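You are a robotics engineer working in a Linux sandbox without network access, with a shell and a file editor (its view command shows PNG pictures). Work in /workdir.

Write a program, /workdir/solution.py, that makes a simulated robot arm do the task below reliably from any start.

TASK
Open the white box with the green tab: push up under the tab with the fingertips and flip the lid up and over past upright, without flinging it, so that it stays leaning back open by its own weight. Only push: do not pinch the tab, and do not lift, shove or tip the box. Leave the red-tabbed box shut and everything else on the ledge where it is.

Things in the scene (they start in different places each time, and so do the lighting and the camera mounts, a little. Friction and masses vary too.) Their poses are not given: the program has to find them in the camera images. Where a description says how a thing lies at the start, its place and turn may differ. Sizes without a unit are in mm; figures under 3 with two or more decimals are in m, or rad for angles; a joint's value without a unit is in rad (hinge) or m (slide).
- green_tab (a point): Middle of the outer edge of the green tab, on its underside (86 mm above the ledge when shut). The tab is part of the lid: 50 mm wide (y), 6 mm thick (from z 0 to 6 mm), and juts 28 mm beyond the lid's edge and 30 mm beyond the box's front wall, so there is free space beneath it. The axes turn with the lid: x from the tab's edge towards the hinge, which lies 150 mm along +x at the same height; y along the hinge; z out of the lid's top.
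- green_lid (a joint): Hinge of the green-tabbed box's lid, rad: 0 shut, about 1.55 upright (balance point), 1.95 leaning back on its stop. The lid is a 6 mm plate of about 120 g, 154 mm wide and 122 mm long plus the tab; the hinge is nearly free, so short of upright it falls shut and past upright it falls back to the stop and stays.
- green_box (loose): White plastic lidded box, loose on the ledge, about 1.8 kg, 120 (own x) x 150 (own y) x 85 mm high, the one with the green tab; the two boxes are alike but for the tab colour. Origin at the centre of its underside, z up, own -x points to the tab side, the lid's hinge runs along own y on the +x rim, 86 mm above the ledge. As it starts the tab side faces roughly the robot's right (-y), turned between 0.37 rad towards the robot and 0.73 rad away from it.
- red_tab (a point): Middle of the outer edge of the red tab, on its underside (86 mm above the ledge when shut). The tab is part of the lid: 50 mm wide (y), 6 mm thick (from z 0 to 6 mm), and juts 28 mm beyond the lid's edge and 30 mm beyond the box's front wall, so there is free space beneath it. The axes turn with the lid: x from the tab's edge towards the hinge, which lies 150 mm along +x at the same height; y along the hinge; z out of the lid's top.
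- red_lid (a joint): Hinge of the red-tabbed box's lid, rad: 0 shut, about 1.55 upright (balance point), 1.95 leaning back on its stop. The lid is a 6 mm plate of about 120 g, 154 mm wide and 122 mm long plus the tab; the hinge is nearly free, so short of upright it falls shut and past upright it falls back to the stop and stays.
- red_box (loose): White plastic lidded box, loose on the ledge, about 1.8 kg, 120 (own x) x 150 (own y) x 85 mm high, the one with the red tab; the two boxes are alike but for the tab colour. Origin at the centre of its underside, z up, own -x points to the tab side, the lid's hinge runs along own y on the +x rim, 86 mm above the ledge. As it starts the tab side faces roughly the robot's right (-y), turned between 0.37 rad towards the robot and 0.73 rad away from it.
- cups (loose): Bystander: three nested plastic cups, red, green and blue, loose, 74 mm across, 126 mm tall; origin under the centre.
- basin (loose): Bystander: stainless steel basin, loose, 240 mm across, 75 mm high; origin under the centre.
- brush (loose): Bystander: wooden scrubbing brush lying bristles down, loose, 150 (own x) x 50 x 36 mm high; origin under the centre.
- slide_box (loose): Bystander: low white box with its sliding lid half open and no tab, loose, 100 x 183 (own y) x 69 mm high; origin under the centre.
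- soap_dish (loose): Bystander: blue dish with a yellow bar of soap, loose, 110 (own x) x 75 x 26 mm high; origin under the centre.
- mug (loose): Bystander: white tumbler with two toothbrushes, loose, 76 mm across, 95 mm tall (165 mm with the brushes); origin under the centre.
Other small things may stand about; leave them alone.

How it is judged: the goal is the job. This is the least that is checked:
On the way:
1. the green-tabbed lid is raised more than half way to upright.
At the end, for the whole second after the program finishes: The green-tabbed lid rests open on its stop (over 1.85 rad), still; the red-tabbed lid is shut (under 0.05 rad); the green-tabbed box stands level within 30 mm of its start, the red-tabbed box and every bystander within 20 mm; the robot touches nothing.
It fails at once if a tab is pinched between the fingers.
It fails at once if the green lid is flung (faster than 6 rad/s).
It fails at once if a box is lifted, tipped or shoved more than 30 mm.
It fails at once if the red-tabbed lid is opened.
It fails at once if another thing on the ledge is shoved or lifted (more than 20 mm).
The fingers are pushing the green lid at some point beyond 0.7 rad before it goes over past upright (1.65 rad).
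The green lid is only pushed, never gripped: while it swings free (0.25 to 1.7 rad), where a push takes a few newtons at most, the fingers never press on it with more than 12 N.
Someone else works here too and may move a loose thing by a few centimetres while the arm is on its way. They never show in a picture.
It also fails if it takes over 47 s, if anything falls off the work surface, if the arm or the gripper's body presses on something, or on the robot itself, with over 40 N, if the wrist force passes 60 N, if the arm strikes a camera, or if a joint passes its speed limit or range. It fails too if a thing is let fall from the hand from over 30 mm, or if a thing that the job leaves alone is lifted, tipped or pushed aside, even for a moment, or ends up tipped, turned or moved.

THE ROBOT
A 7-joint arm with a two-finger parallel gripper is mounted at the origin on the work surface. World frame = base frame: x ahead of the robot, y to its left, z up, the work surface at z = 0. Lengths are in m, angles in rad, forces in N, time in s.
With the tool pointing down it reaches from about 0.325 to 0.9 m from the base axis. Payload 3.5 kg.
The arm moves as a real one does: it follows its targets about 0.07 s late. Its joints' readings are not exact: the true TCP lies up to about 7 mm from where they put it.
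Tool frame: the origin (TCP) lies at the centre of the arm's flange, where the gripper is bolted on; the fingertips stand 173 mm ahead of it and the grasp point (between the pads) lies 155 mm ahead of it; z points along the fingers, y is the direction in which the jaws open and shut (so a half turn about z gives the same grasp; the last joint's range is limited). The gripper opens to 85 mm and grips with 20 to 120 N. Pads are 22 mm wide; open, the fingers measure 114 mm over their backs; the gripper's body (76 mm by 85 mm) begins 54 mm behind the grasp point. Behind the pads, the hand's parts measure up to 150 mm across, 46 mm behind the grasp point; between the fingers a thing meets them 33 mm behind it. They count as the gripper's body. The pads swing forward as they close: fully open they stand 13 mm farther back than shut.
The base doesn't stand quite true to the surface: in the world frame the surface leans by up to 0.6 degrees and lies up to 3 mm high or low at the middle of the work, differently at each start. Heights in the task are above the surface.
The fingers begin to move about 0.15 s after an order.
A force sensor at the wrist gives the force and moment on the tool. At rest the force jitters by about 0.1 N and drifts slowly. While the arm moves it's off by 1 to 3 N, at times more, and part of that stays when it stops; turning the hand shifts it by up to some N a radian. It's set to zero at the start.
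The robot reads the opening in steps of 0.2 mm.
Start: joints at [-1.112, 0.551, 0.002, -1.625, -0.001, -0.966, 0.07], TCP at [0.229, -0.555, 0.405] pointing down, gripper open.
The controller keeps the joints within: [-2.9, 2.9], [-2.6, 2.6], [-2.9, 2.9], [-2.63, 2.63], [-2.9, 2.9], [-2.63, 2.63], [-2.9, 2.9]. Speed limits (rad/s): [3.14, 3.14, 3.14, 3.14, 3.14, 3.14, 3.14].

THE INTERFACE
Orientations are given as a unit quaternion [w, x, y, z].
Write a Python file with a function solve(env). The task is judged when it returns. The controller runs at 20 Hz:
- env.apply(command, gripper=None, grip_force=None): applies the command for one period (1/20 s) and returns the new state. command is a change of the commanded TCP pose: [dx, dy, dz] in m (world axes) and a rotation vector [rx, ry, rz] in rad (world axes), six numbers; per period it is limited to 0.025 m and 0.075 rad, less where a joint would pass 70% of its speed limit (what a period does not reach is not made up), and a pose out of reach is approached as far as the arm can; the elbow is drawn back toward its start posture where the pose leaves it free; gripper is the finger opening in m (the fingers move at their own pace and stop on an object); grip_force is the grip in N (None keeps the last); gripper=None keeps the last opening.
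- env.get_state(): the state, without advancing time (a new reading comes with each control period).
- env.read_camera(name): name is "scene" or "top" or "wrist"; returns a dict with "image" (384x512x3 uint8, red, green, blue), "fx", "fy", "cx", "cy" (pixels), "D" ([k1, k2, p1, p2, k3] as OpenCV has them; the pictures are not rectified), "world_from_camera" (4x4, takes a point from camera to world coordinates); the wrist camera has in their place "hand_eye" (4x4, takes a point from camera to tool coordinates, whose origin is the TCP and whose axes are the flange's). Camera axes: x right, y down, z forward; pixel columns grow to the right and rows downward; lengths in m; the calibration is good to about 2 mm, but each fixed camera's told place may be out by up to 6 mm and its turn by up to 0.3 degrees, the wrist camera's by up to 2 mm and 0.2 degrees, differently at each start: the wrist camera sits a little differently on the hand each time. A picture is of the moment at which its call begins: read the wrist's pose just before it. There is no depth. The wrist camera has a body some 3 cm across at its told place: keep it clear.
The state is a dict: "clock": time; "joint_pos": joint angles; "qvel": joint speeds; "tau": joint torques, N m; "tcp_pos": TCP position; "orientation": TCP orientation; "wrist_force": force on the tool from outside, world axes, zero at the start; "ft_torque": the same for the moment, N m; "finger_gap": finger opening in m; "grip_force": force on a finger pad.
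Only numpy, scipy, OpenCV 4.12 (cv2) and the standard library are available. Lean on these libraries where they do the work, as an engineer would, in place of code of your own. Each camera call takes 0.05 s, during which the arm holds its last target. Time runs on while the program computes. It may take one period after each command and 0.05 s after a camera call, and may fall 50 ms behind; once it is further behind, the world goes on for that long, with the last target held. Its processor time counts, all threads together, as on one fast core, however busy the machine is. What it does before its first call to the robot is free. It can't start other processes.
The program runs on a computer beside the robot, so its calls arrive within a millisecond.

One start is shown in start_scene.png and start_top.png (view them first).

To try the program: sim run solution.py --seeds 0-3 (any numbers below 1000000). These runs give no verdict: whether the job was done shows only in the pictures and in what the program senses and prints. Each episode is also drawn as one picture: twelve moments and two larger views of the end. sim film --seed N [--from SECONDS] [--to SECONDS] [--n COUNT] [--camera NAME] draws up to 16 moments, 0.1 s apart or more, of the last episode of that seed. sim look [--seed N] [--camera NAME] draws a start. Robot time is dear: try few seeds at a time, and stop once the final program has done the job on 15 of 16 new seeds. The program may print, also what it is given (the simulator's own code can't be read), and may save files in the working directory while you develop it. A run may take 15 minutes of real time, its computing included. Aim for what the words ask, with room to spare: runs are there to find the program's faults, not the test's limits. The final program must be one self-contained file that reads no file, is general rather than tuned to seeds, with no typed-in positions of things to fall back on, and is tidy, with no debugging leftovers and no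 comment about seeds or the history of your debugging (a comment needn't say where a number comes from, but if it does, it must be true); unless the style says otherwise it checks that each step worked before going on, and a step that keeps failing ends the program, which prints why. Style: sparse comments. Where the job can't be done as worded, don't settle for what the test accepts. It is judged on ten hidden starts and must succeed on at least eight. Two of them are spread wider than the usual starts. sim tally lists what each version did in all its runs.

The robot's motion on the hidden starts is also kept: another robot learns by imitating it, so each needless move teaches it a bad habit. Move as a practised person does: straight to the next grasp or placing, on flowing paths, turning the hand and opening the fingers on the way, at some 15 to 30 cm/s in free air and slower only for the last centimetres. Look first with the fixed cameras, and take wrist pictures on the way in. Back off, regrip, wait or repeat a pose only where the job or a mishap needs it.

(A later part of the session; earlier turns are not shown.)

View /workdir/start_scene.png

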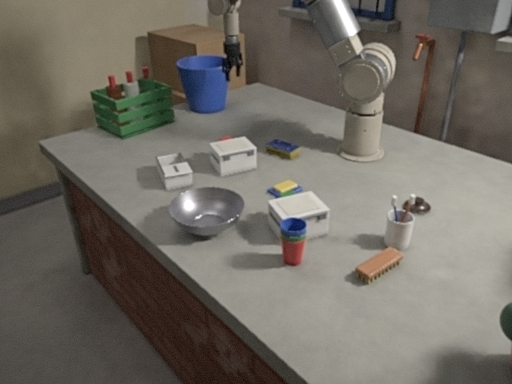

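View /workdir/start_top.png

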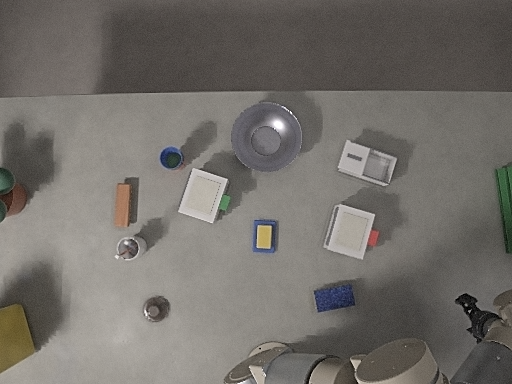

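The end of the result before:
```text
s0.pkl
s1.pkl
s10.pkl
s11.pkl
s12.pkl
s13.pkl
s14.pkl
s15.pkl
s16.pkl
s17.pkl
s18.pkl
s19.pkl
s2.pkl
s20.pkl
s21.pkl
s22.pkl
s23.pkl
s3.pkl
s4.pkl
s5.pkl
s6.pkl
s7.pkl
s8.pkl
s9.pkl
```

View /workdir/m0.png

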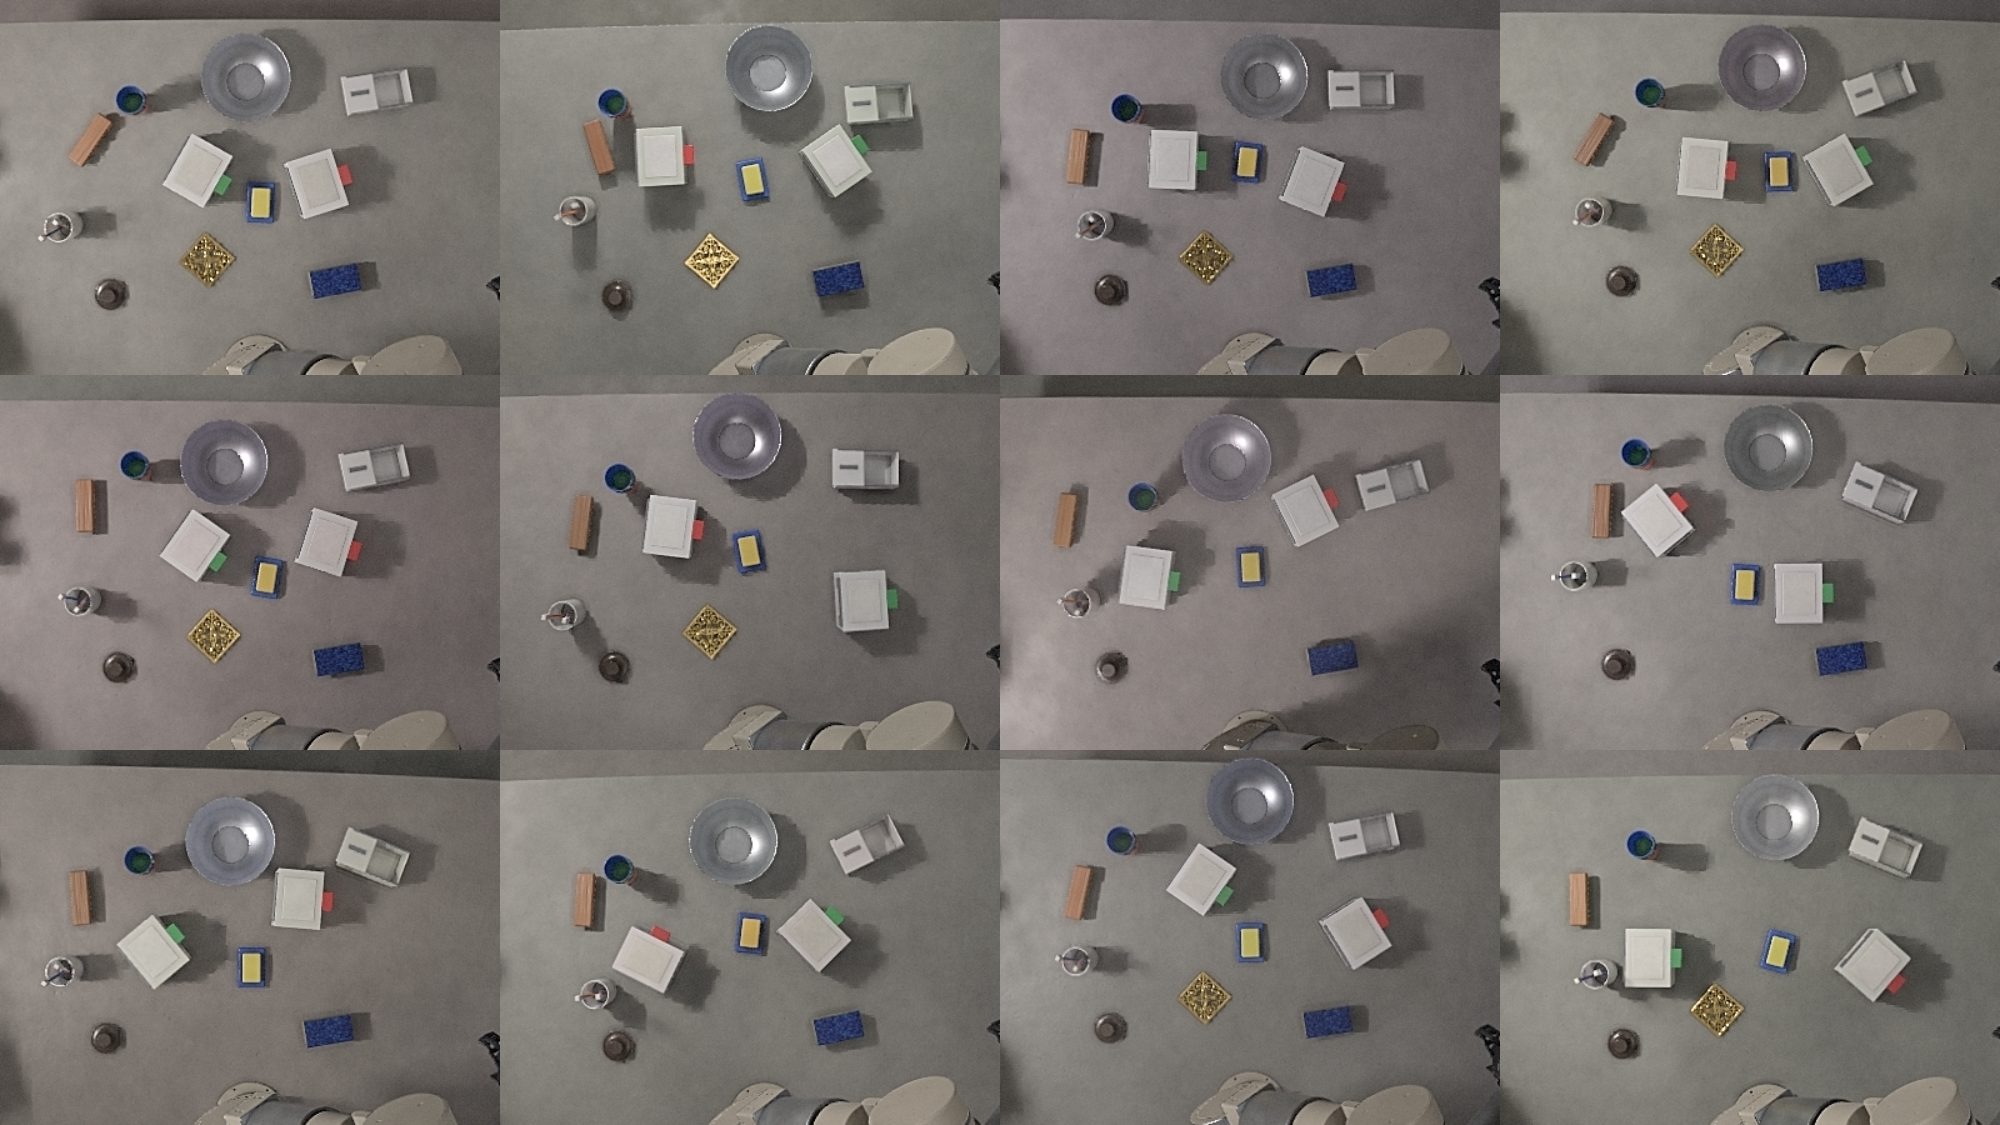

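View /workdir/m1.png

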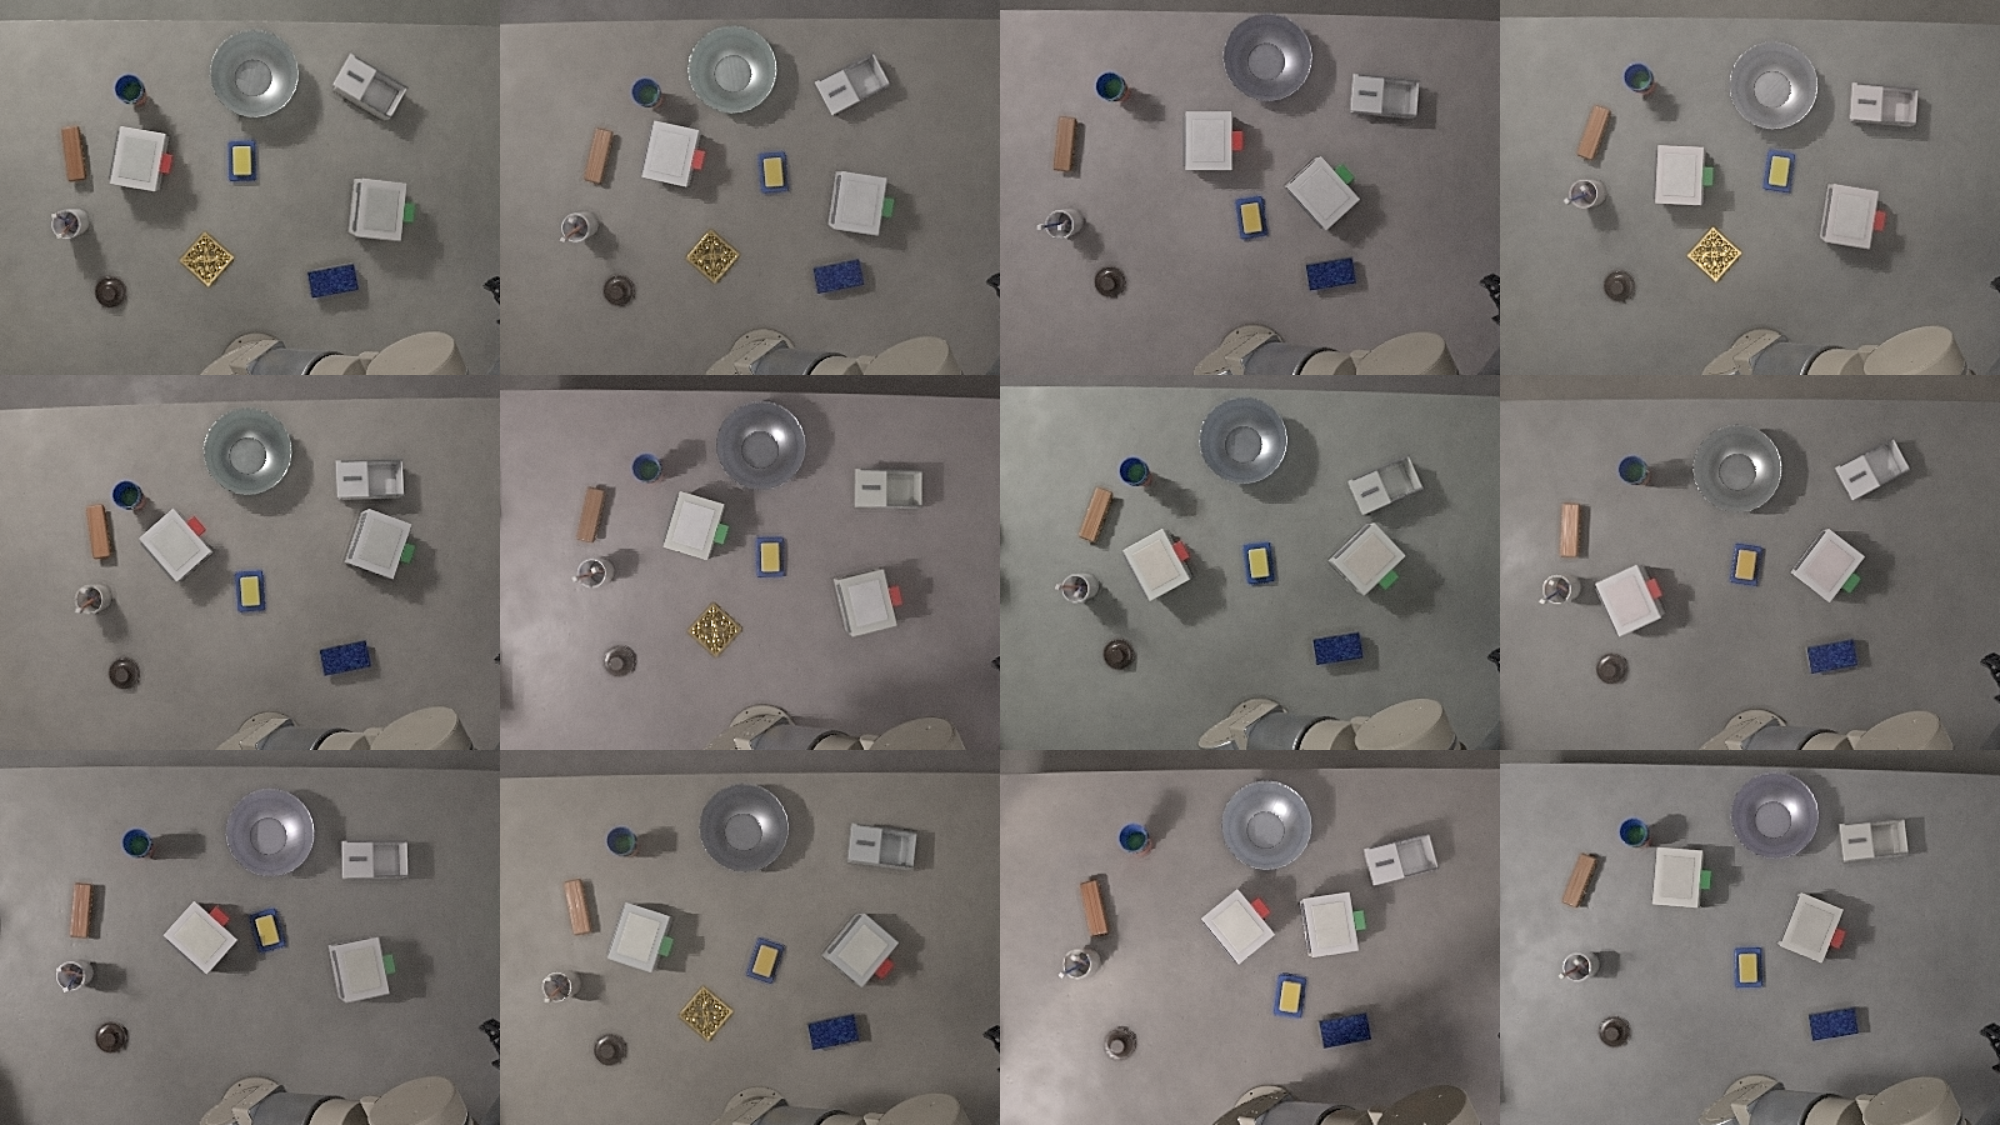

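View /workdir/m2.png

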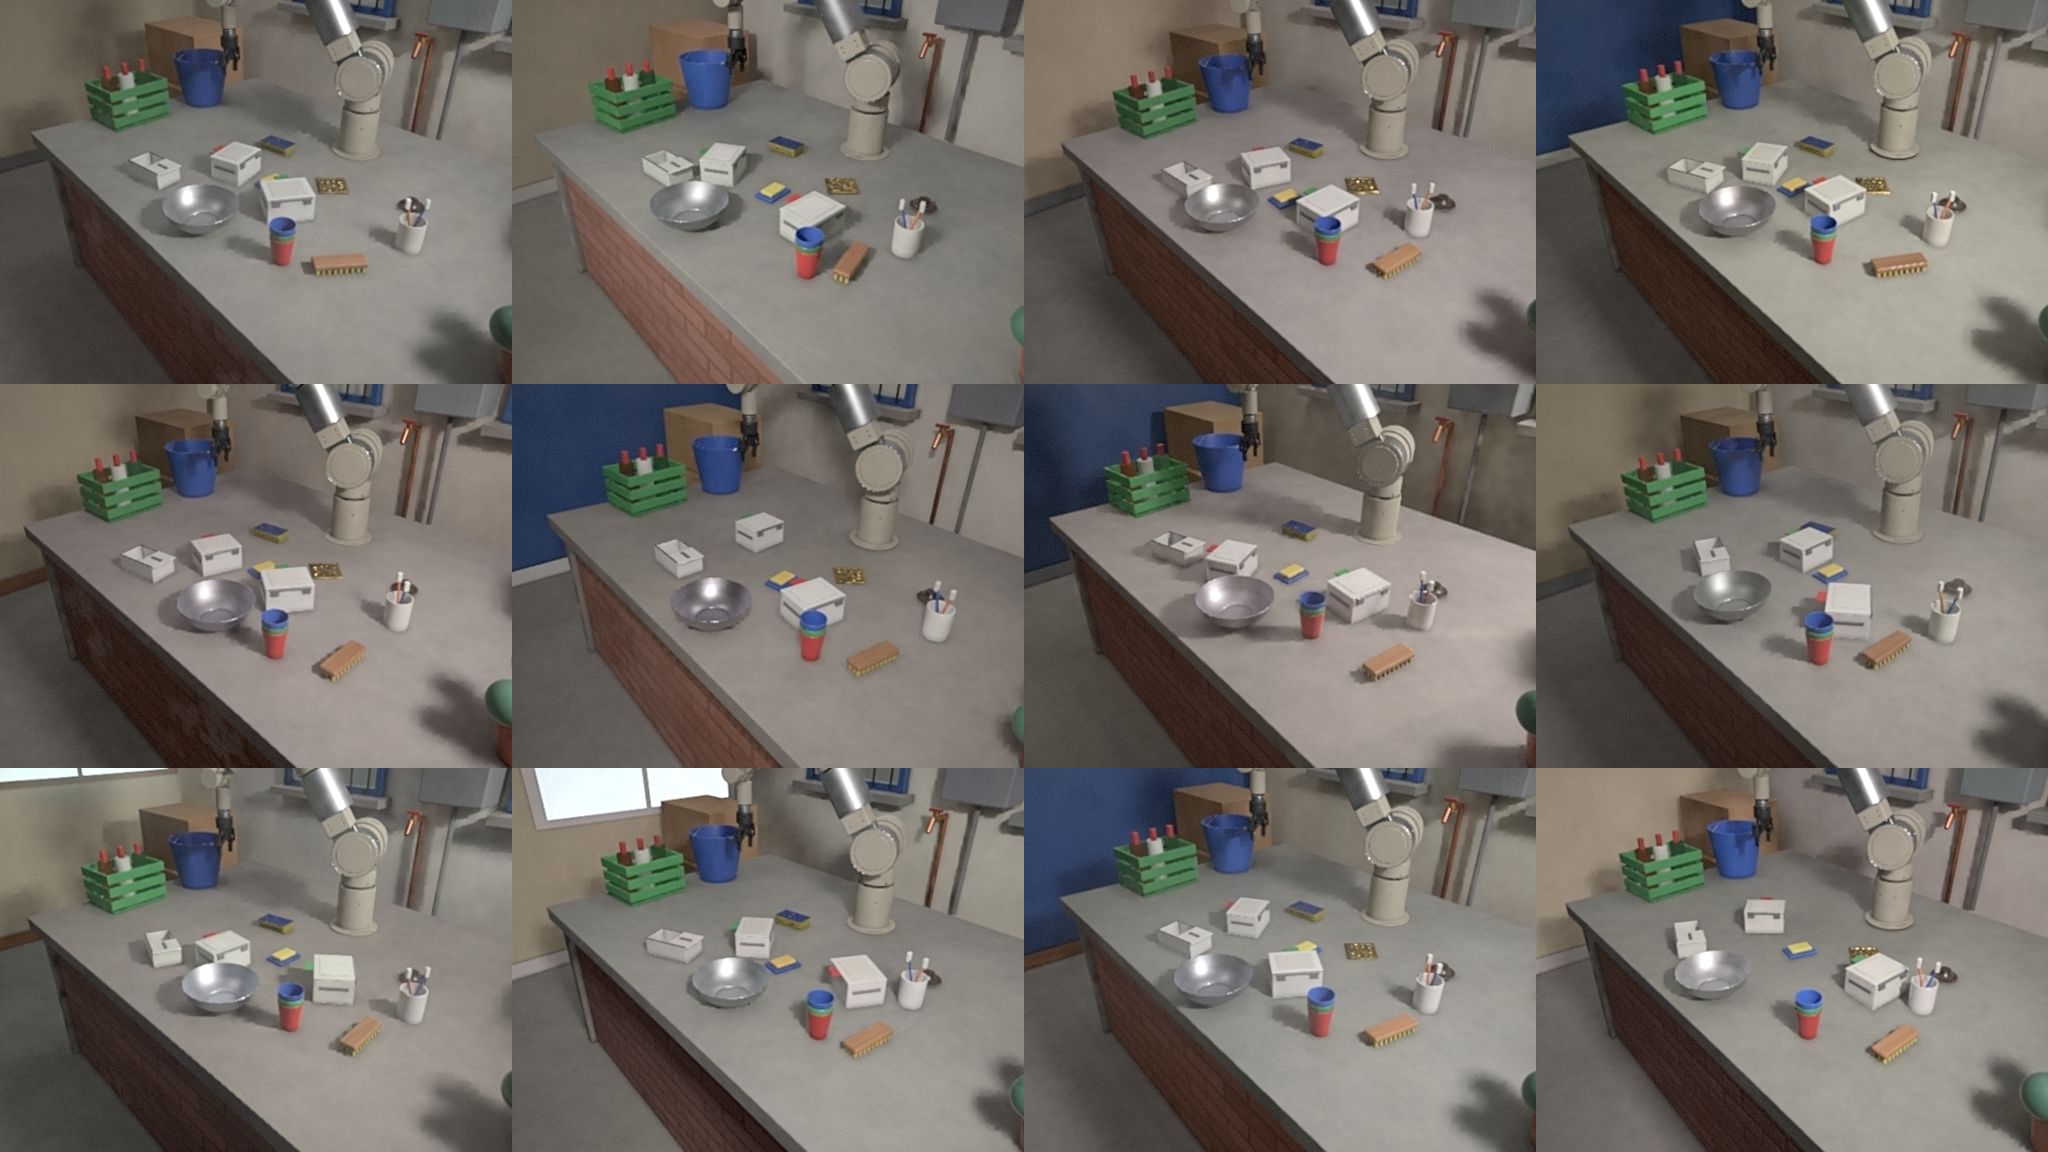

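```bash
cd /workdir; cat > ortho.py <<'E'
import pickle,cv2,numpy as np
def ortho(c,z,x0=0.3,x1=0.95,y0=-0.55,y1=0.45,r=0.001):
    X,Y=np.meshgrid(np.arange(x1,x0,-r),np.arange(y1,y0,-r),indexing='ij')
    T=np.linalg.inv(c['world_from_camera']);P=np.stack([X,Y,0*X+z],-1)@T[:3,:3].T+T[:3,3]
    u=P[...,:2]/P[...,2:];u=u*(1+c['D'][0]*(u**2).sum(-1,keepdims=True))
    u=(u*[c['fx'],c['fy']]+[c['cx'],c['cy']]).astype('f4')
    return cv2.remap(c['image'],u,None,cv2.INTER_CUBIC)[...,::-1]
if __name__=='__main__':
    ims=[ortho(pickle.load(open(f'data/s{i}.pkl','rb'))['top'],0.08) for i in (1,22,23,14)]
    cv2.imwrite('m0.png',np.vstack([np.hstack(ims[:2]),np.hstack(ims[2:])]))
E
python3 ortho.py; sim look --seed 1 --camera wrist
```

View /workdir/m0.png

View /workdir/pics/look_3.png

```text
picture: /workdir/pics/look_3.png
```

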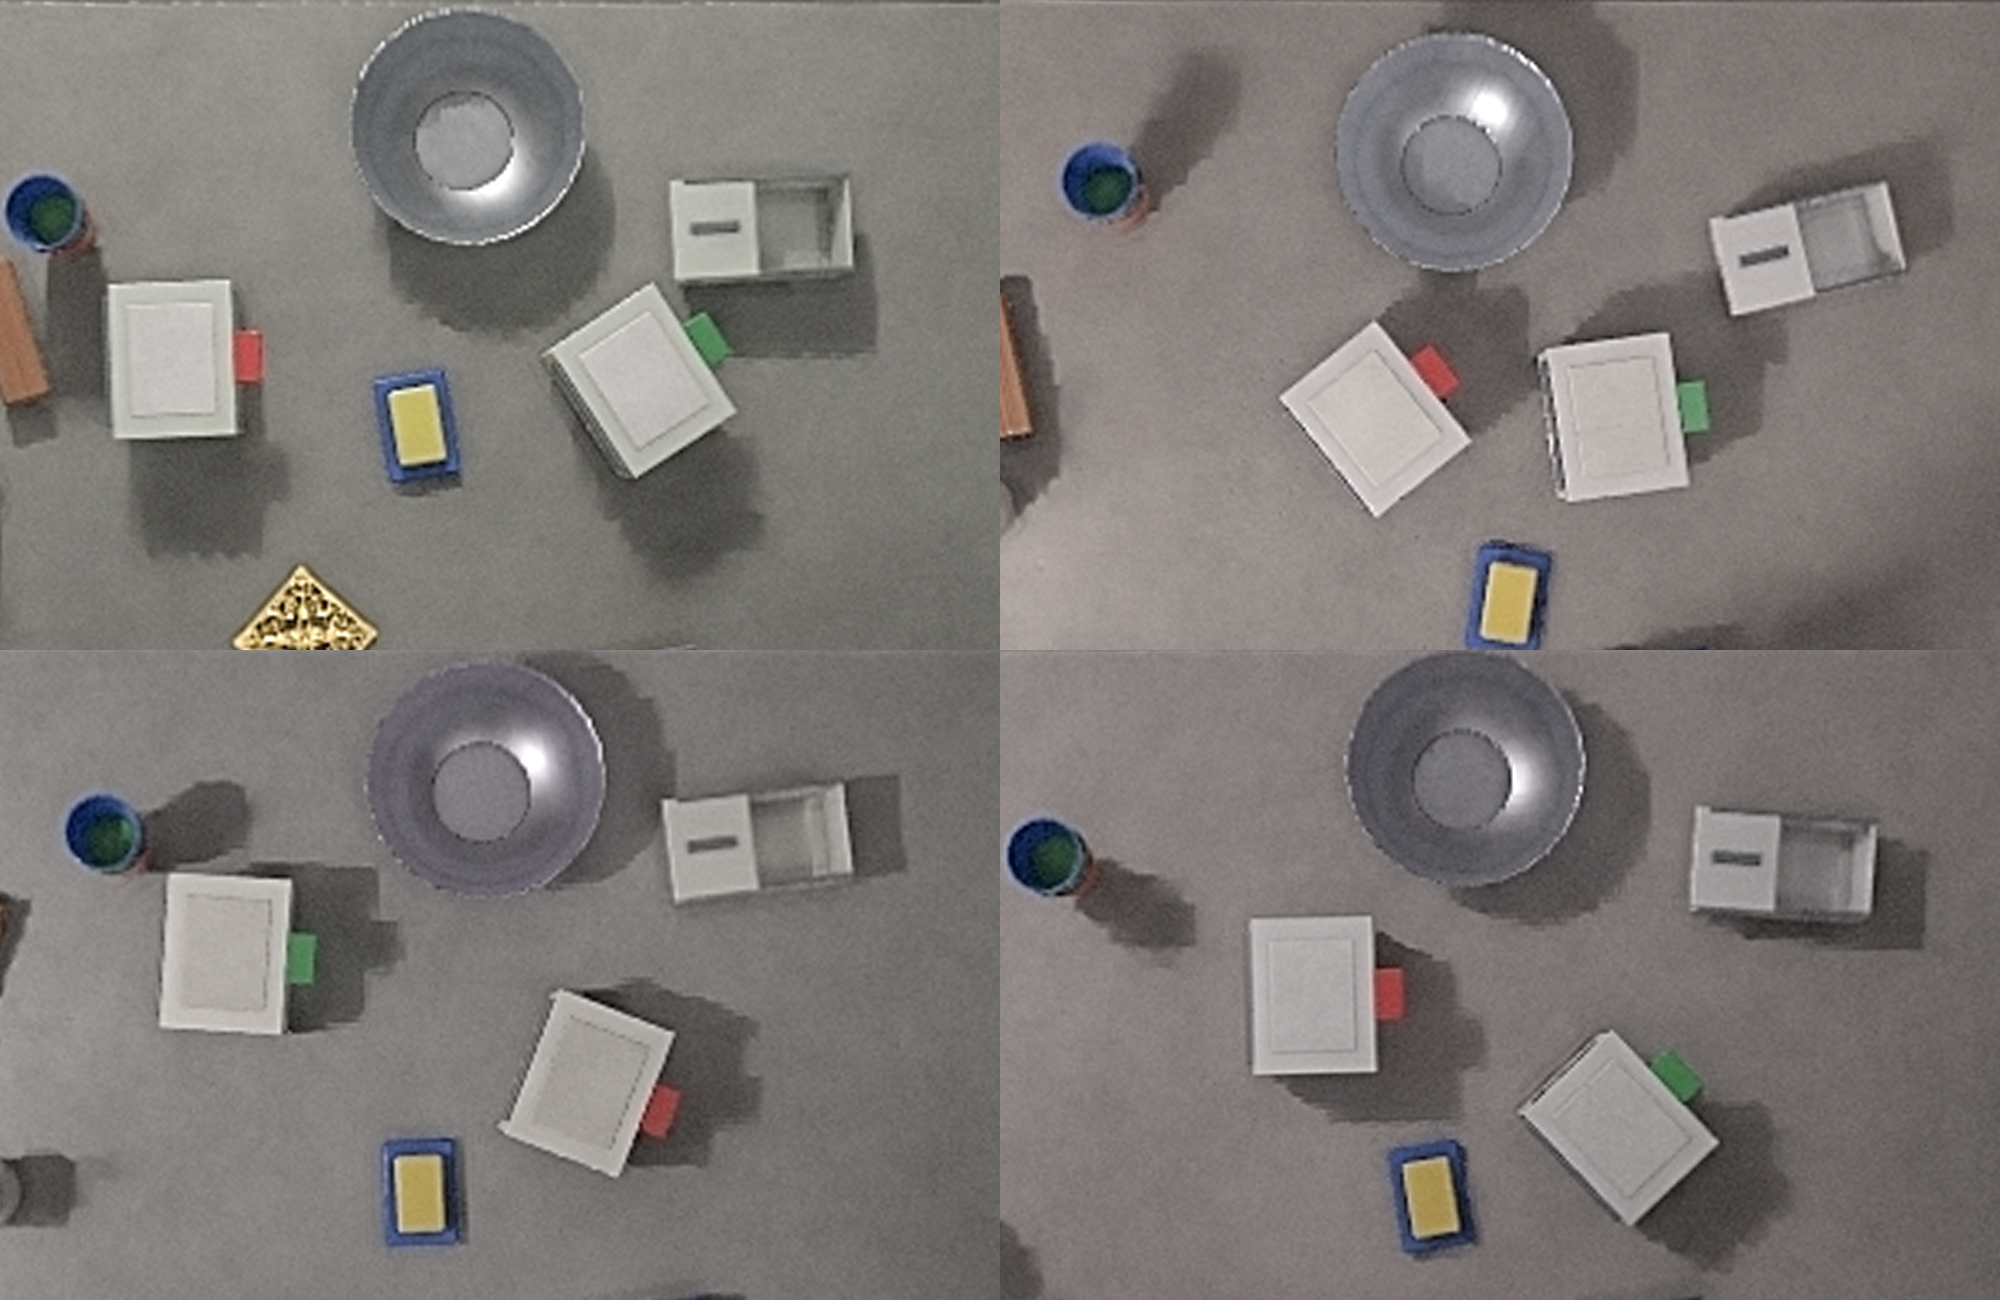

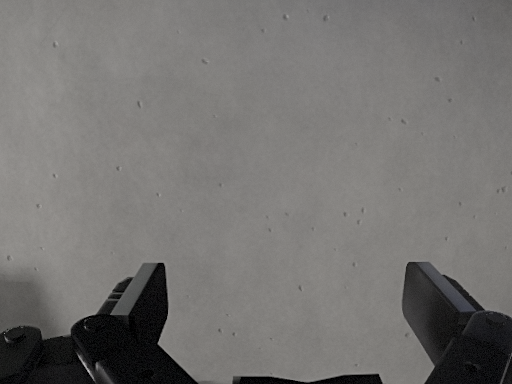

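```bash
cd /workdir; cat > vis.py <<'E'
import cv2
import numpy as np
from scipy.interpolate import BPoly, CubicSpline
from scipy.ndimage import gaussian_filter1d
from scipy.optimize import least_squares
from scipy.spatial.transform import Rotation, Slerp

TAB_HEIGHT = 0.086
TAB_LENGTH = 0.028
TAB_HALF = 0.025
LID_HALF = 0.077
PLATE = 0.006
HINGE = 0.150

def to_world(box, points):
    return Rotation.from_euler("z", box[3]).apply(points) + box[:3]

class View:
    def __init__(self, shot, state=None):
        if "hand_eye" in shot:
            tool = np.eye(4)
            tool[:3, :3] = Rotation.from_quat(np.roll(state["orientation"], -1)).as_matrix()
            tool[:3, 3] = state["tcp_pos"]
            pose = tool @ shot["hand_eye"]
        else:
            pose = np.asarray(shot["world_from_camera"])
        self.axes, self.origin = pose[:3, :3], pose[:3, 3]
        self.K = np.array([[shot["fx"], 0, shot["cx"]], [0, shot["fy"], shot["cy"]], [0, 0, 1]])
        self.D = np.asarray(shot["D"], float)
        r, g, b = cv2.split(cv2.GaussianBlur(shot["image"].astype(np.float32), (3, 3), 0.7))
        self.grey = (r + g + b) / 3
        self.tint = {"green": (g - np.maximum(r, b)) / (g + 15), "red": (r - np.maximum(g, b)) / (r + 15)}

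    def project(self, points):
        local = (points.reshape(-1, 3) - self.origin) @ self.axes
        pixels = cv2.projectPoints(local, np.zeros(3), np.zeros(3), self.K, self.D)[0][:, 0]
        pixels[np.hypot(local[:, 0], local[:, 1]) > 1.2 * local[:, 2]] = -1000
        return pixels.reshape(points.shape[:-1] + (2,))

    def on_plane(self, pixels, height):
        flat = cv2.undistortPoints(pixels.astype(float).reshape(-1, 1, 2), self.K, self.D)[:, 0]
        rays = np.c_[flat, np.ones(len(flat))] @ self.axes.T
        return self.origin + rays * ((height - self.origin[2]) / rays[:, 2:])

def sample(image, pixels):
    return cv2.remap(image, pixels.astype(np.float32), None, cv2.INTER_LINEAR, borderValue=float("nan"))

def edge_points(segments, count):
    share = np.linspace(0.1, 0.9, count)[:, None]
    points, outward = [], []
    for a, b in np.array(segments, float):
        points.append(a + share * (b - a))
        outward.append(np.tile(np.cross(b - a, [0, 0, 1]) / np.linalg.norm(b - a), (count, 1)))
    return np.vstack(points), np.vstack(outward)

C=[(TAB_LENGTH,-TAB_HALF,PLATE),(TAB_LENGTH,-LID_HALF,PLATE),(HINGE,-LID_HALF,PLATE),(HINGE,LID_HALF,PLATE),(TAB_LENGTH,LID_HALF,PLATE),(TAB_LENGTH,TAB_HALF,PLATE)]
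def find_boxes(view, colour):
    mask = (view.tint[colour] > 0.15).astype(np.uint8)
    rim, outward = edge_points(list(zip(C, C[1:])), 6)
    middle = np.array([TAB_LENGTH / 2, 0, PLATE])
    found=[]
    for contour in cv2.findContours(mask, cv2.RETR_EXTERNAL, cv2.CHAIN_APPROX_SIMPLE)[0]:
        if cv2.contourArea(contour) < 40:
            continue
        outline = view.on_plane(contour, TAB_HEIGHT + PLATE)[:, :2]
        centre, size, angle = cv2.minAreaRect(outline.astype(np.float32))
        if not (0.018 < min(size) < 0.045 and 0.038 < max(size) < 0.065):
            continue
        across = np.radians(angle + (90 if size[0] > size[1] else 0))
        yaws = (across + np.linspace(-0.3, 0.3, 21) + [[0], [np.pi]]).ravel()
        turns = Rotation.from_rotvec(np.outer(yaws,[0,0,1])).as_matrix().transpose(0, 2, 1)
        centre = np.r_[centre, TAB_HEIGHT + PLATE]
        inside, outside = (sample(view.grey, view.project(centre + (rim - middle + d * outward) @ turns)) for d in (-0.006, 0.006))
        score = np.nan_to_num(np.clip((inside - outside) / (inside + 1), -0.25, 0.25)).mean(1) / 0.25
        best = score.argmax()
        found.append((score[best], np.r_[centre - middle @ turns[best], yaws[best]%(2*np.pi)],np.array(size)))
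    return sorted(found,key=lambda f:-f[0])
E
python3 - <<'E'
from vis import *
import pickle,time,scipy
print(scipy.__version__)
np.set_printoptions(precision=3,suppress=True)
for i in range(24):
    d=pickle.load(open(f'data/s{i}.pkl','rb'));t=time.time();v=View(d['top'])
    print(i,*[[(round(float(s),2),b,z) for s,b,z in find_boxes(v,c)] for c in('green','red')],round(time.time()-t,3))
E
cat vis.py > probe.py; cat >> probe.py <<'E'
import pickle
def solve(env):
    s=env.get_state(); top=env.read_camera('top')
    box=find_boxes(View(top),'green')[0][1]
    R1=Rotation.from_euler('ZY',[box[3],np.pi/2+np.pi/4])*Rotation.from_euler('z',np.pi)
    R=Rotation.from_quat(np.roll(s['orientation'],-1)); p=s['tcp_pos'].copy()
    log=[];pics=[]
    for back,n in((0.16,70),(0.08,14),(0.03,12)):
        p1=to_world(box,[-back,0,back-0.008])-R1.apply([0.011,0,0.173]); p0=p.copy(); sl=Slerp([0,1],Rotation.concatenate([R,R1]))
        for u in np.r_[np.linspace(0,1,n),[1]*6]:
            u=u*u*(3-2*u); pn=p0+(p1-p0)*u; Rn=sl(u)
            s=env.apply(np.r_[pn-p,(Rn*R.inv()).as_rotvec()],0.0,20);p,R=pn,Rn
            log.append((s,p,R.as_quat()))
        pics.append((env.get_state(),env.read_camera('wrist'),env.read_camera('scene')))
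        print(np.round(s['tcp_pos']-p,4),np.round((Rotation.from_quat(np.roll(s['orientation'],-1))*R.inv()).as_rotvec(),4),np.round(s['joint_pos'],2),np.round(s['wrist_force'],2),s['finger_gap'],s['grip_force'])
    pickle.dump((box,log,pics),open('data/p_%d.pkl'%int(top['world_from_camera'][0,3]*1e7),'wb'))
E
sim run probe.py --seeds 0-1
python3 - <<'E'
import pickle,glob,cv2,numpy as np
cv2.imwrite('m0.png',np.vstack([np.hstack([p[1]['image'][...,::-1] for p in P]+[P[-1][2]['image'][...,::-1]]) for P in [pickle.load(open(f,'rb'))[2] for f in glob.glob('data/p_*')]]))
E
```

View /workdir/m0.png

```text
1.16.1
0 [(1.0, array([0.509, 0.081, 0.086, 1.036]), array([0.031, 0.055]))] [(1.0, array([ 0.545, -0.239,  0.086,  1.877]), array([0.065, 0.037]))] 0.007
1 [(1.0, array([ 0.619, -0.267,  0.086,  2.131]), array([0.053, 0.033]))] [(1.0, array([0.593, 0.185, 0.086, 1.588]), array([0.033, 0.063]))] 0.005
2 [(0.99, array([0.579, 0.136, 0.086, 1.556]), array([0.053, 0.03 ]))] [] 0.003
3 [(1.0, array([ 0.586, -0.267,  0.086,  2.108]), array([0.056, 0.031]))] [(0.99, array([0.531, 0.08 , 0.086, 1.505]), array([0.063, 0.033]))] 0.003
4 [(1.0, array([0.502, 0.112, 0.086, 0.965]), array([0.029, 0.055]))] [] 0.003
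5 [(1.0, array([ 0.393, -0.36 ,  0.086,  1.606]), array([0.027, 0.052]))] [] 0.002
6 [(1.0, array([0.458, 0.202, 0.086, 1.436]), array([0.049, 0.026]))] [(1.0, array([ 0.691, -0.208,  0.086,  2.041]), array([0.062, 0.036]))] 0.003
7 [(1.0, array([ 0.431, -0.177,  0.086,  1.622]), array([0.052, 0.029]))] [] 0.002
8 [(1.0, array([0.521, 0.199, 0.086, 2.262]), array([0.06 , 0.032]))] [(0.98, array([ 0.604, -0.205,  0.086,  1.498]), array([0.063, 0.037]))] 0.004
9 [(1.0, array([ 0.574, -0.204,  0.086,  2.297]), array([0.054, 0.026]))] [(1.0, array([0.542, 0.261, 0.086, 2.626]), array([0.059, 0.034]))] 0.003
10 [(1.0, array([0.585, 0.075, 0.086, 0.982]), array([0.029, 0.053]))] [(1.0, array([ 0.552, -0.345,  0.086,  2.156]), array([0.063, 0.036]))] 0.004
11 [(1.0, array([0.448, 0.223, 0.086, 1.57 ]), array([0.03 , 0.059]))] [(0.99, array([ 0.365, -0.354,  0.086,  0.853]), array([0.037, 0.062]))] 0.003
12 [(1.0, array([ 0.438, -0.408,  0.086,  1.44 ]), array([0.027, 0.053]))] [(1.0, array([0.565, 0.233, 0.086, 1.387]), array([0.038, 0.065]))] 0.003
13 [(1.0, array([ 0.446, -0.343,  0.086,  1.404]), array([0.027, 0.05 ]))] [(1.0, array([0.577, 0.157, 0.086, 1.336]), array([0.038, 0.065]))] 0.003
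14 [(1.0, array([ 0.534, -0.234,  0.086,  2.29 ]), array([0.052, 0.026]))] [] 0.002
15 [(1.0, array([0.521, 0.142, 0.086, 1.531]), array([0.049, 0.023]))] [(1.0, array([ 0.41 , -0.311,  0.086,  1.428]), array([0.059, 0.037]))] 0.004
16 [(0.99, array([ 0.523, -0.391,  0.086,  1.206]), array([0.03 , 0.053]))] [(1.0, array([0.622, 0.17 , 0.086, 2.248]), array([0.061, 0.035]))] 0.003
17 [(1.0, array([0.561, 0.114, 0.086, 1.298]), array([0.03 , 0.054]))] [(1.0, array([ 0.415, -0.347,  0.086,  1.816]), array([0.064, 0.038]))] 0.003
18 [(1.0, array([ 0.437, -0.334,  0.086,  0.769]), array([0.03 , 0.056]))] [(1.0, array([0.517, 0.213, 0.086, 2.071]), array([0.063, 0.036]))] 0.003
19 [(1.0, array([ 0.452, -0.255,  0.086,  0.889]), array([0.029, 0.055]))] [(1.0, array([0.451, 0.261, 0.086, 1.987]), array([0.065, 0.037]))] 0.003
20 [(1.0, array([ 0.421, -0.375,  0.086,  1.765]), array([0.045, 0.024]))] [] 0.002
21 [(1.0, array([0.498, 0.229, 0.086, 1.233]), array([0.026, 0.045]))] [] 0.002
22 [(1.0, array([ 0.546, -0.255,  0.086,  1.707]), array([0.029, 0.049])), (0.05, array([0.666, 0.917, 0.086, 4.938]), array([0.061, 0.035]))] [] 0.004
23 [(1.0, array([0.641, 0.133, 0.086, 1.5  ]), array([0.054, 0.03 ]))] [] 0.002
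seed 0: ran (7.35 s)
  peaks (forces smoothed over 0.04 s; joint_speed as a share of its limit): {'wrist_N': 1.58, 'joint_speed': 0.37}
  printed:
    [ 0.     -0.0023  0.002 ] [ 0.004  -0.0034 -0.0017] [-1.01  0.37  0.41 -2.19  0.87 -0.9  -2.31] [-2.34 -2.86 -1.59] 0.0 0.0
    [ 0.0002 -0.0027  0.0024] [ 0.0028 -0.0044 -0.0023] [-0.8   0.56  0.37 -2.22  1.11 -0.68 -2.51] [-2.2  -2.66 -1.54] 0.0 0.0
    [ 0.0002 -0.0026  0.0024] [ 0.0031 -0.0043 -0.002 ] [-0.69  0.69  0.36 -2.21  1.31 -0.58 -2.69] [-2.02 -2.87 -1.41] 0.0 0.0
seed 1: ran (7.35 s)
  peaks (forces smoothed over 0.04 s; joint_speed as a share of its limit): {'wrist_N': 3.36, 'joint_speed': 0.73}
  printed:
    [-0.1292  0.008  -0.0276] [ 0.1634 -0.187   0.5418] [-0.86  1.42  2.14 -0.23 -2.03 -2.62  2.89] [-1.34  1.12  0.44] 0.0 0.0
    [-0.1289  0.0077 -0.0258] [ 0.1475 -0.1725  0.5182] [-0.51  1.45  1.65  0.47 -1.98 -2.39  2.42] [-1.6   0.58  0.71] 0.0 0.0
    [-0.129   0.0073 -0.0242] [ 0.1544 -0.1825  0.533 ] [-0.38  1.58  1.37  0.68 -1.77 -2.41  2.29] [-1.69  1.06  0.58] 0.0 0.0
seed 0 drawn, picture: /workdir/pics/film_26_0.png
seed 1 drawn, picture: /workdir/pics/film_26_1.png
2 run
```

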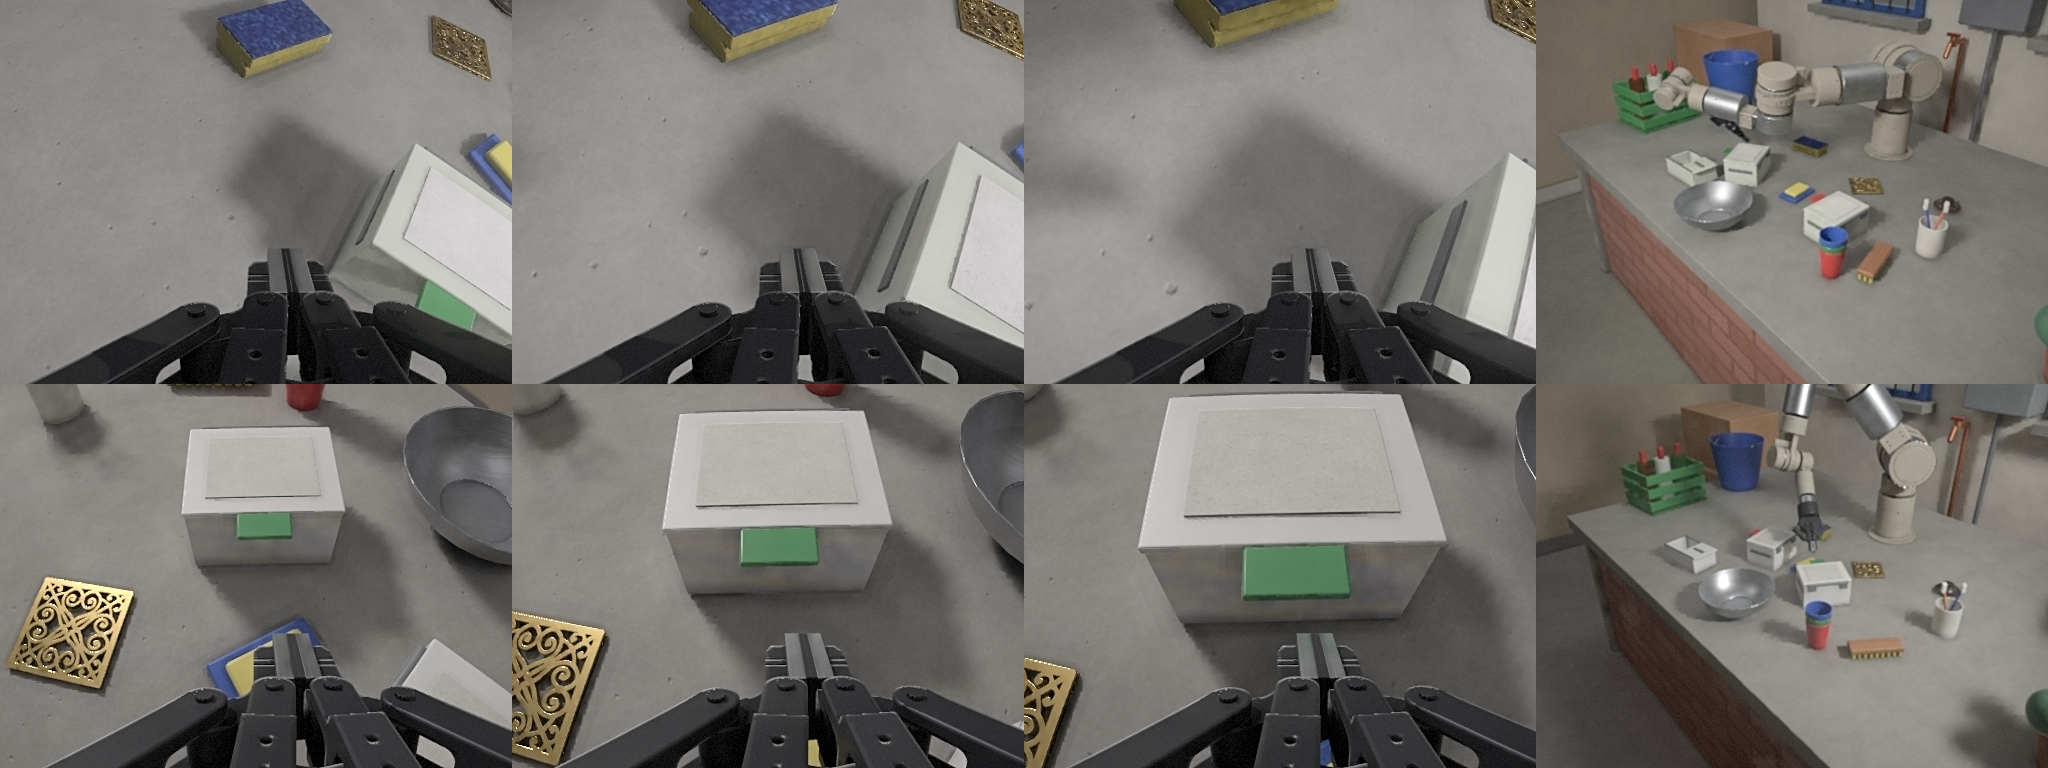

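```bash
cd /workdir; cat > kin.py <<'E'
import pickle,glob,numpy as np
from scipy.spatial.transform import Rotation as Ro
from scipy.optimize import least_squares
import itertools
np.set_printoptions(precision=4,suppress=True,linewidth=160)
L=[pickle.load(open(f,'rb'))[1] for f in glob.glob('data/p_*')]
S=[l[0] for x in L for l in x]
Q=np.array([s['joint_pos'] for s in S]);P=np.array([s['tcp_pos'] for s in S]);R=Ro.from_quat([np.roll(s['orientation'],-1) for s in S])
best=[]
for sg in itertools.product([1,-1],repeat=7):
    r=Ro.identity(len(Q));fr=[]
    for i,a in enumerate('zyzyzyz'):
        r=r*Ro.from_euler(a,sg[i]*Q[:,i]);fr.append(r.as_matrix())
    e=r.inv()*R;best.append(((e*e.mean().inv()).magnitude().mean(),sg,e.mean().as_rotvec(),fr))
best.sort(key=lambda b:b[0]);print([b[:3] for b in best[:2]])
fr=best[0][3]
cols=[(0,2),(0,0),(0,1),(1,0),(1,2),(2,0),(2,1),(3,0),(3,2),(4,0),(4,1),(5,0),(5,2),(6,0),(6,1)]
A=np.stack([fr[i][:,:,j].ravel() for i,j in cols],1);x=np.linalg.lstsq(A,P.ravel(),rcond=None)[0]
print(list(zip(cols,x.round(4).tolist())),np.std(A@x-P.ravel()))
for x in L:
    for l in x[::8]:print(l[0]['joint_pos'],l[0]['tcp_pos']-l[1])
E
python3 kin.py
```

View /workdir/pics/film_26_0.png

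```text
[(np.float64(3.184415750229472e-16), (1, 1, 1, -1, 1, -1, 1), array([0.    , 0.    , 3.1412])), (np.float64(0.6036360339122033), (-1, -1, 1, 1, 1, 1, 1), array([ 0.7007,  0.1681, -1.087 ]))]
[((0, 2), 0.3439), ((0, 0), -0.0), ((0, 1), 0.1173), ((1, 0), 0.0), ((1, 2), 0.5265), ((2, 0), 0.0), ((2, 1), -0.0943), ((3, 0), -0.0), ((3, 2), 0.3921), ((4, 0), -0.0), ((4, 1), -0.0643), ((5, 0), 0.0), ((5, 2), 0.1645), ((6, 0), -0.0), ((6, 1), -0.0)] 3.1117756363990756e-16
[-1.1121  0.5514  0.0033 -1.63    0.0001 -0.9656  0.0703] [ 0.0001  0.     -0.    ]
[-1.0624  0.5671 -0.0276 -1.6112 -0.0185 -0.9658  0.1822] [-0.0058 -0.0017  0.0023]
[-0.9086  0.6359 -0.1179 -1.5387 -0.07   -1.007   0.5404] [-0.0099 -0.0019  0.0023]
[-0.742   0.7635 -0.2081 -1.3734 -0.1077 -1.1713  1.0317] [-0.0122 -0.0018  0.0016]
[-0.6459  0.9344 -0.2344 -1.0888 -0.1031 -1.4892  1.5607] [-0.0137 -0.0021  0.0006]
[-0.6321  1.1398 -0.1598 -0.6565 -0.0698 -1.9248  2.1203] [-0.0131 -0.0019 -0.0002]
[-0.6822  1.3107  0.3661 -0.2143 -0.4265 -2.3322  2.5362] [-0.0397 -0.0041 -0.0144]
[-0.8553  1.2953  1.2419 -0.3453 -1.0864 -2.4772  2.8146] [-0.098  -0.0136 -0.0216]
[-0.8872  1.4136  1.9711 -0.2863 -1.8176 -2.618   2.887 ] [-0.1253 -0.0012 -0.0331]
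[-0.8651  1.4274  2.1373 -0.2259 -2.0285 -2.6218  2.887 ] [-0.1299  0.0073 -0.0308]
[-0.8001  1.398   2.0788 -0.0436 -2.1205 -2.5497  2.7572] [-0.1289 -0.0058 -0.0189]
[-0.543   1.4118  1.8083  0.4538 -2.123  -2.3622  2.4376] [-0.1247  0.0059 -0.0201]
[-0.5121  1.4522  1.6247  0.4703 -1.9551 -2.3998  2.4134] [-0.1289  0.0078 -0.0263]
[-0.4239  1.524   1.4872  0.6166 -1.8677 -2.3884  2.325 ] [-0.1243  0.0021 -0.018 ]
[-0.3842  1.5787  1.3774  0.6815 -1.7763 -2.4068  2.2873] [-0.1291  0.0071 -0.0242]
[-1.112   0.5514  0.0034 -1.63    0.0001 -0.9655  0.0703] [ 0.0001  0.     -0.    ]
[-1.1176  0.5322  0.0208 -1.658   0.0155 -0.9394  0.0139] [-0.0012 -0.0055  0.0022]
[-1.1421  0.4726  0.0874 -1.7577  0.0821 -0.8642 -0.1832] [-0.0026 -0.0087  0.0033]
[-1.1908  0.3988  0.1962 -1.8866  0.2145 -0.7854 -0.5121] [-0.0036 -0.0108  0.0042]
[-1.2471  0.3385  0.3223 -2.0094  0.4074 -0.7472 -0.943 ] [-0.0041 -0.012   0.0047]
[-1.268   0.3102  0.422  -2.1051  0.604  -0.7607 -1.3976] [-0.0041 -0.0125  0.0047]
[-1.2335  0.311   0.4784 -2.1689  0.7437 -0.8021 -1.7878] [-0.0039 -0.012   0.0048]
[-1.1603  0.3291  0.4996 -2.2021  0.8197 -0.8412 -2.0731] [-0.0028 -0.0098  0.0043]
[-1.0816  0.3479  0.4887 -2.2099  0.8539 -0.87   -2.2453] [-0.0009 -0.0059  0.0038]
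[-1.0229  0.3626  0.4355 -2.1994  0.8685 -0.894  -2.3019] [-0.     -0.0024  0.0021]
[-0.9649  0.3855  0.3852 -2.194   0.8993 -0.8768 -2.3328] [-0.0036 -0.0109  0.0118]
[-0.8299  0.542   0.4004 -2.2298  1.0835 -0.6808 -2.4785] [-0.002  -0.0063  0.0057]
[-0.7908  0.5552  0.3618 -2.2223  1.1152 -0.6813 -2.5116] [ 0.0002 -0.0025  0.0026]
[-0.7257  0.6469  0.3633 -2.2173  1.2428 -0.6074 -2.6252] [-0.0038 -0.0089  0.0091]
[-0.6928  0.6909  0.3614 -2.2097  1.3111 -0.5778 -2.6887] [ 0.0002 -0.0026  0.0022]
```

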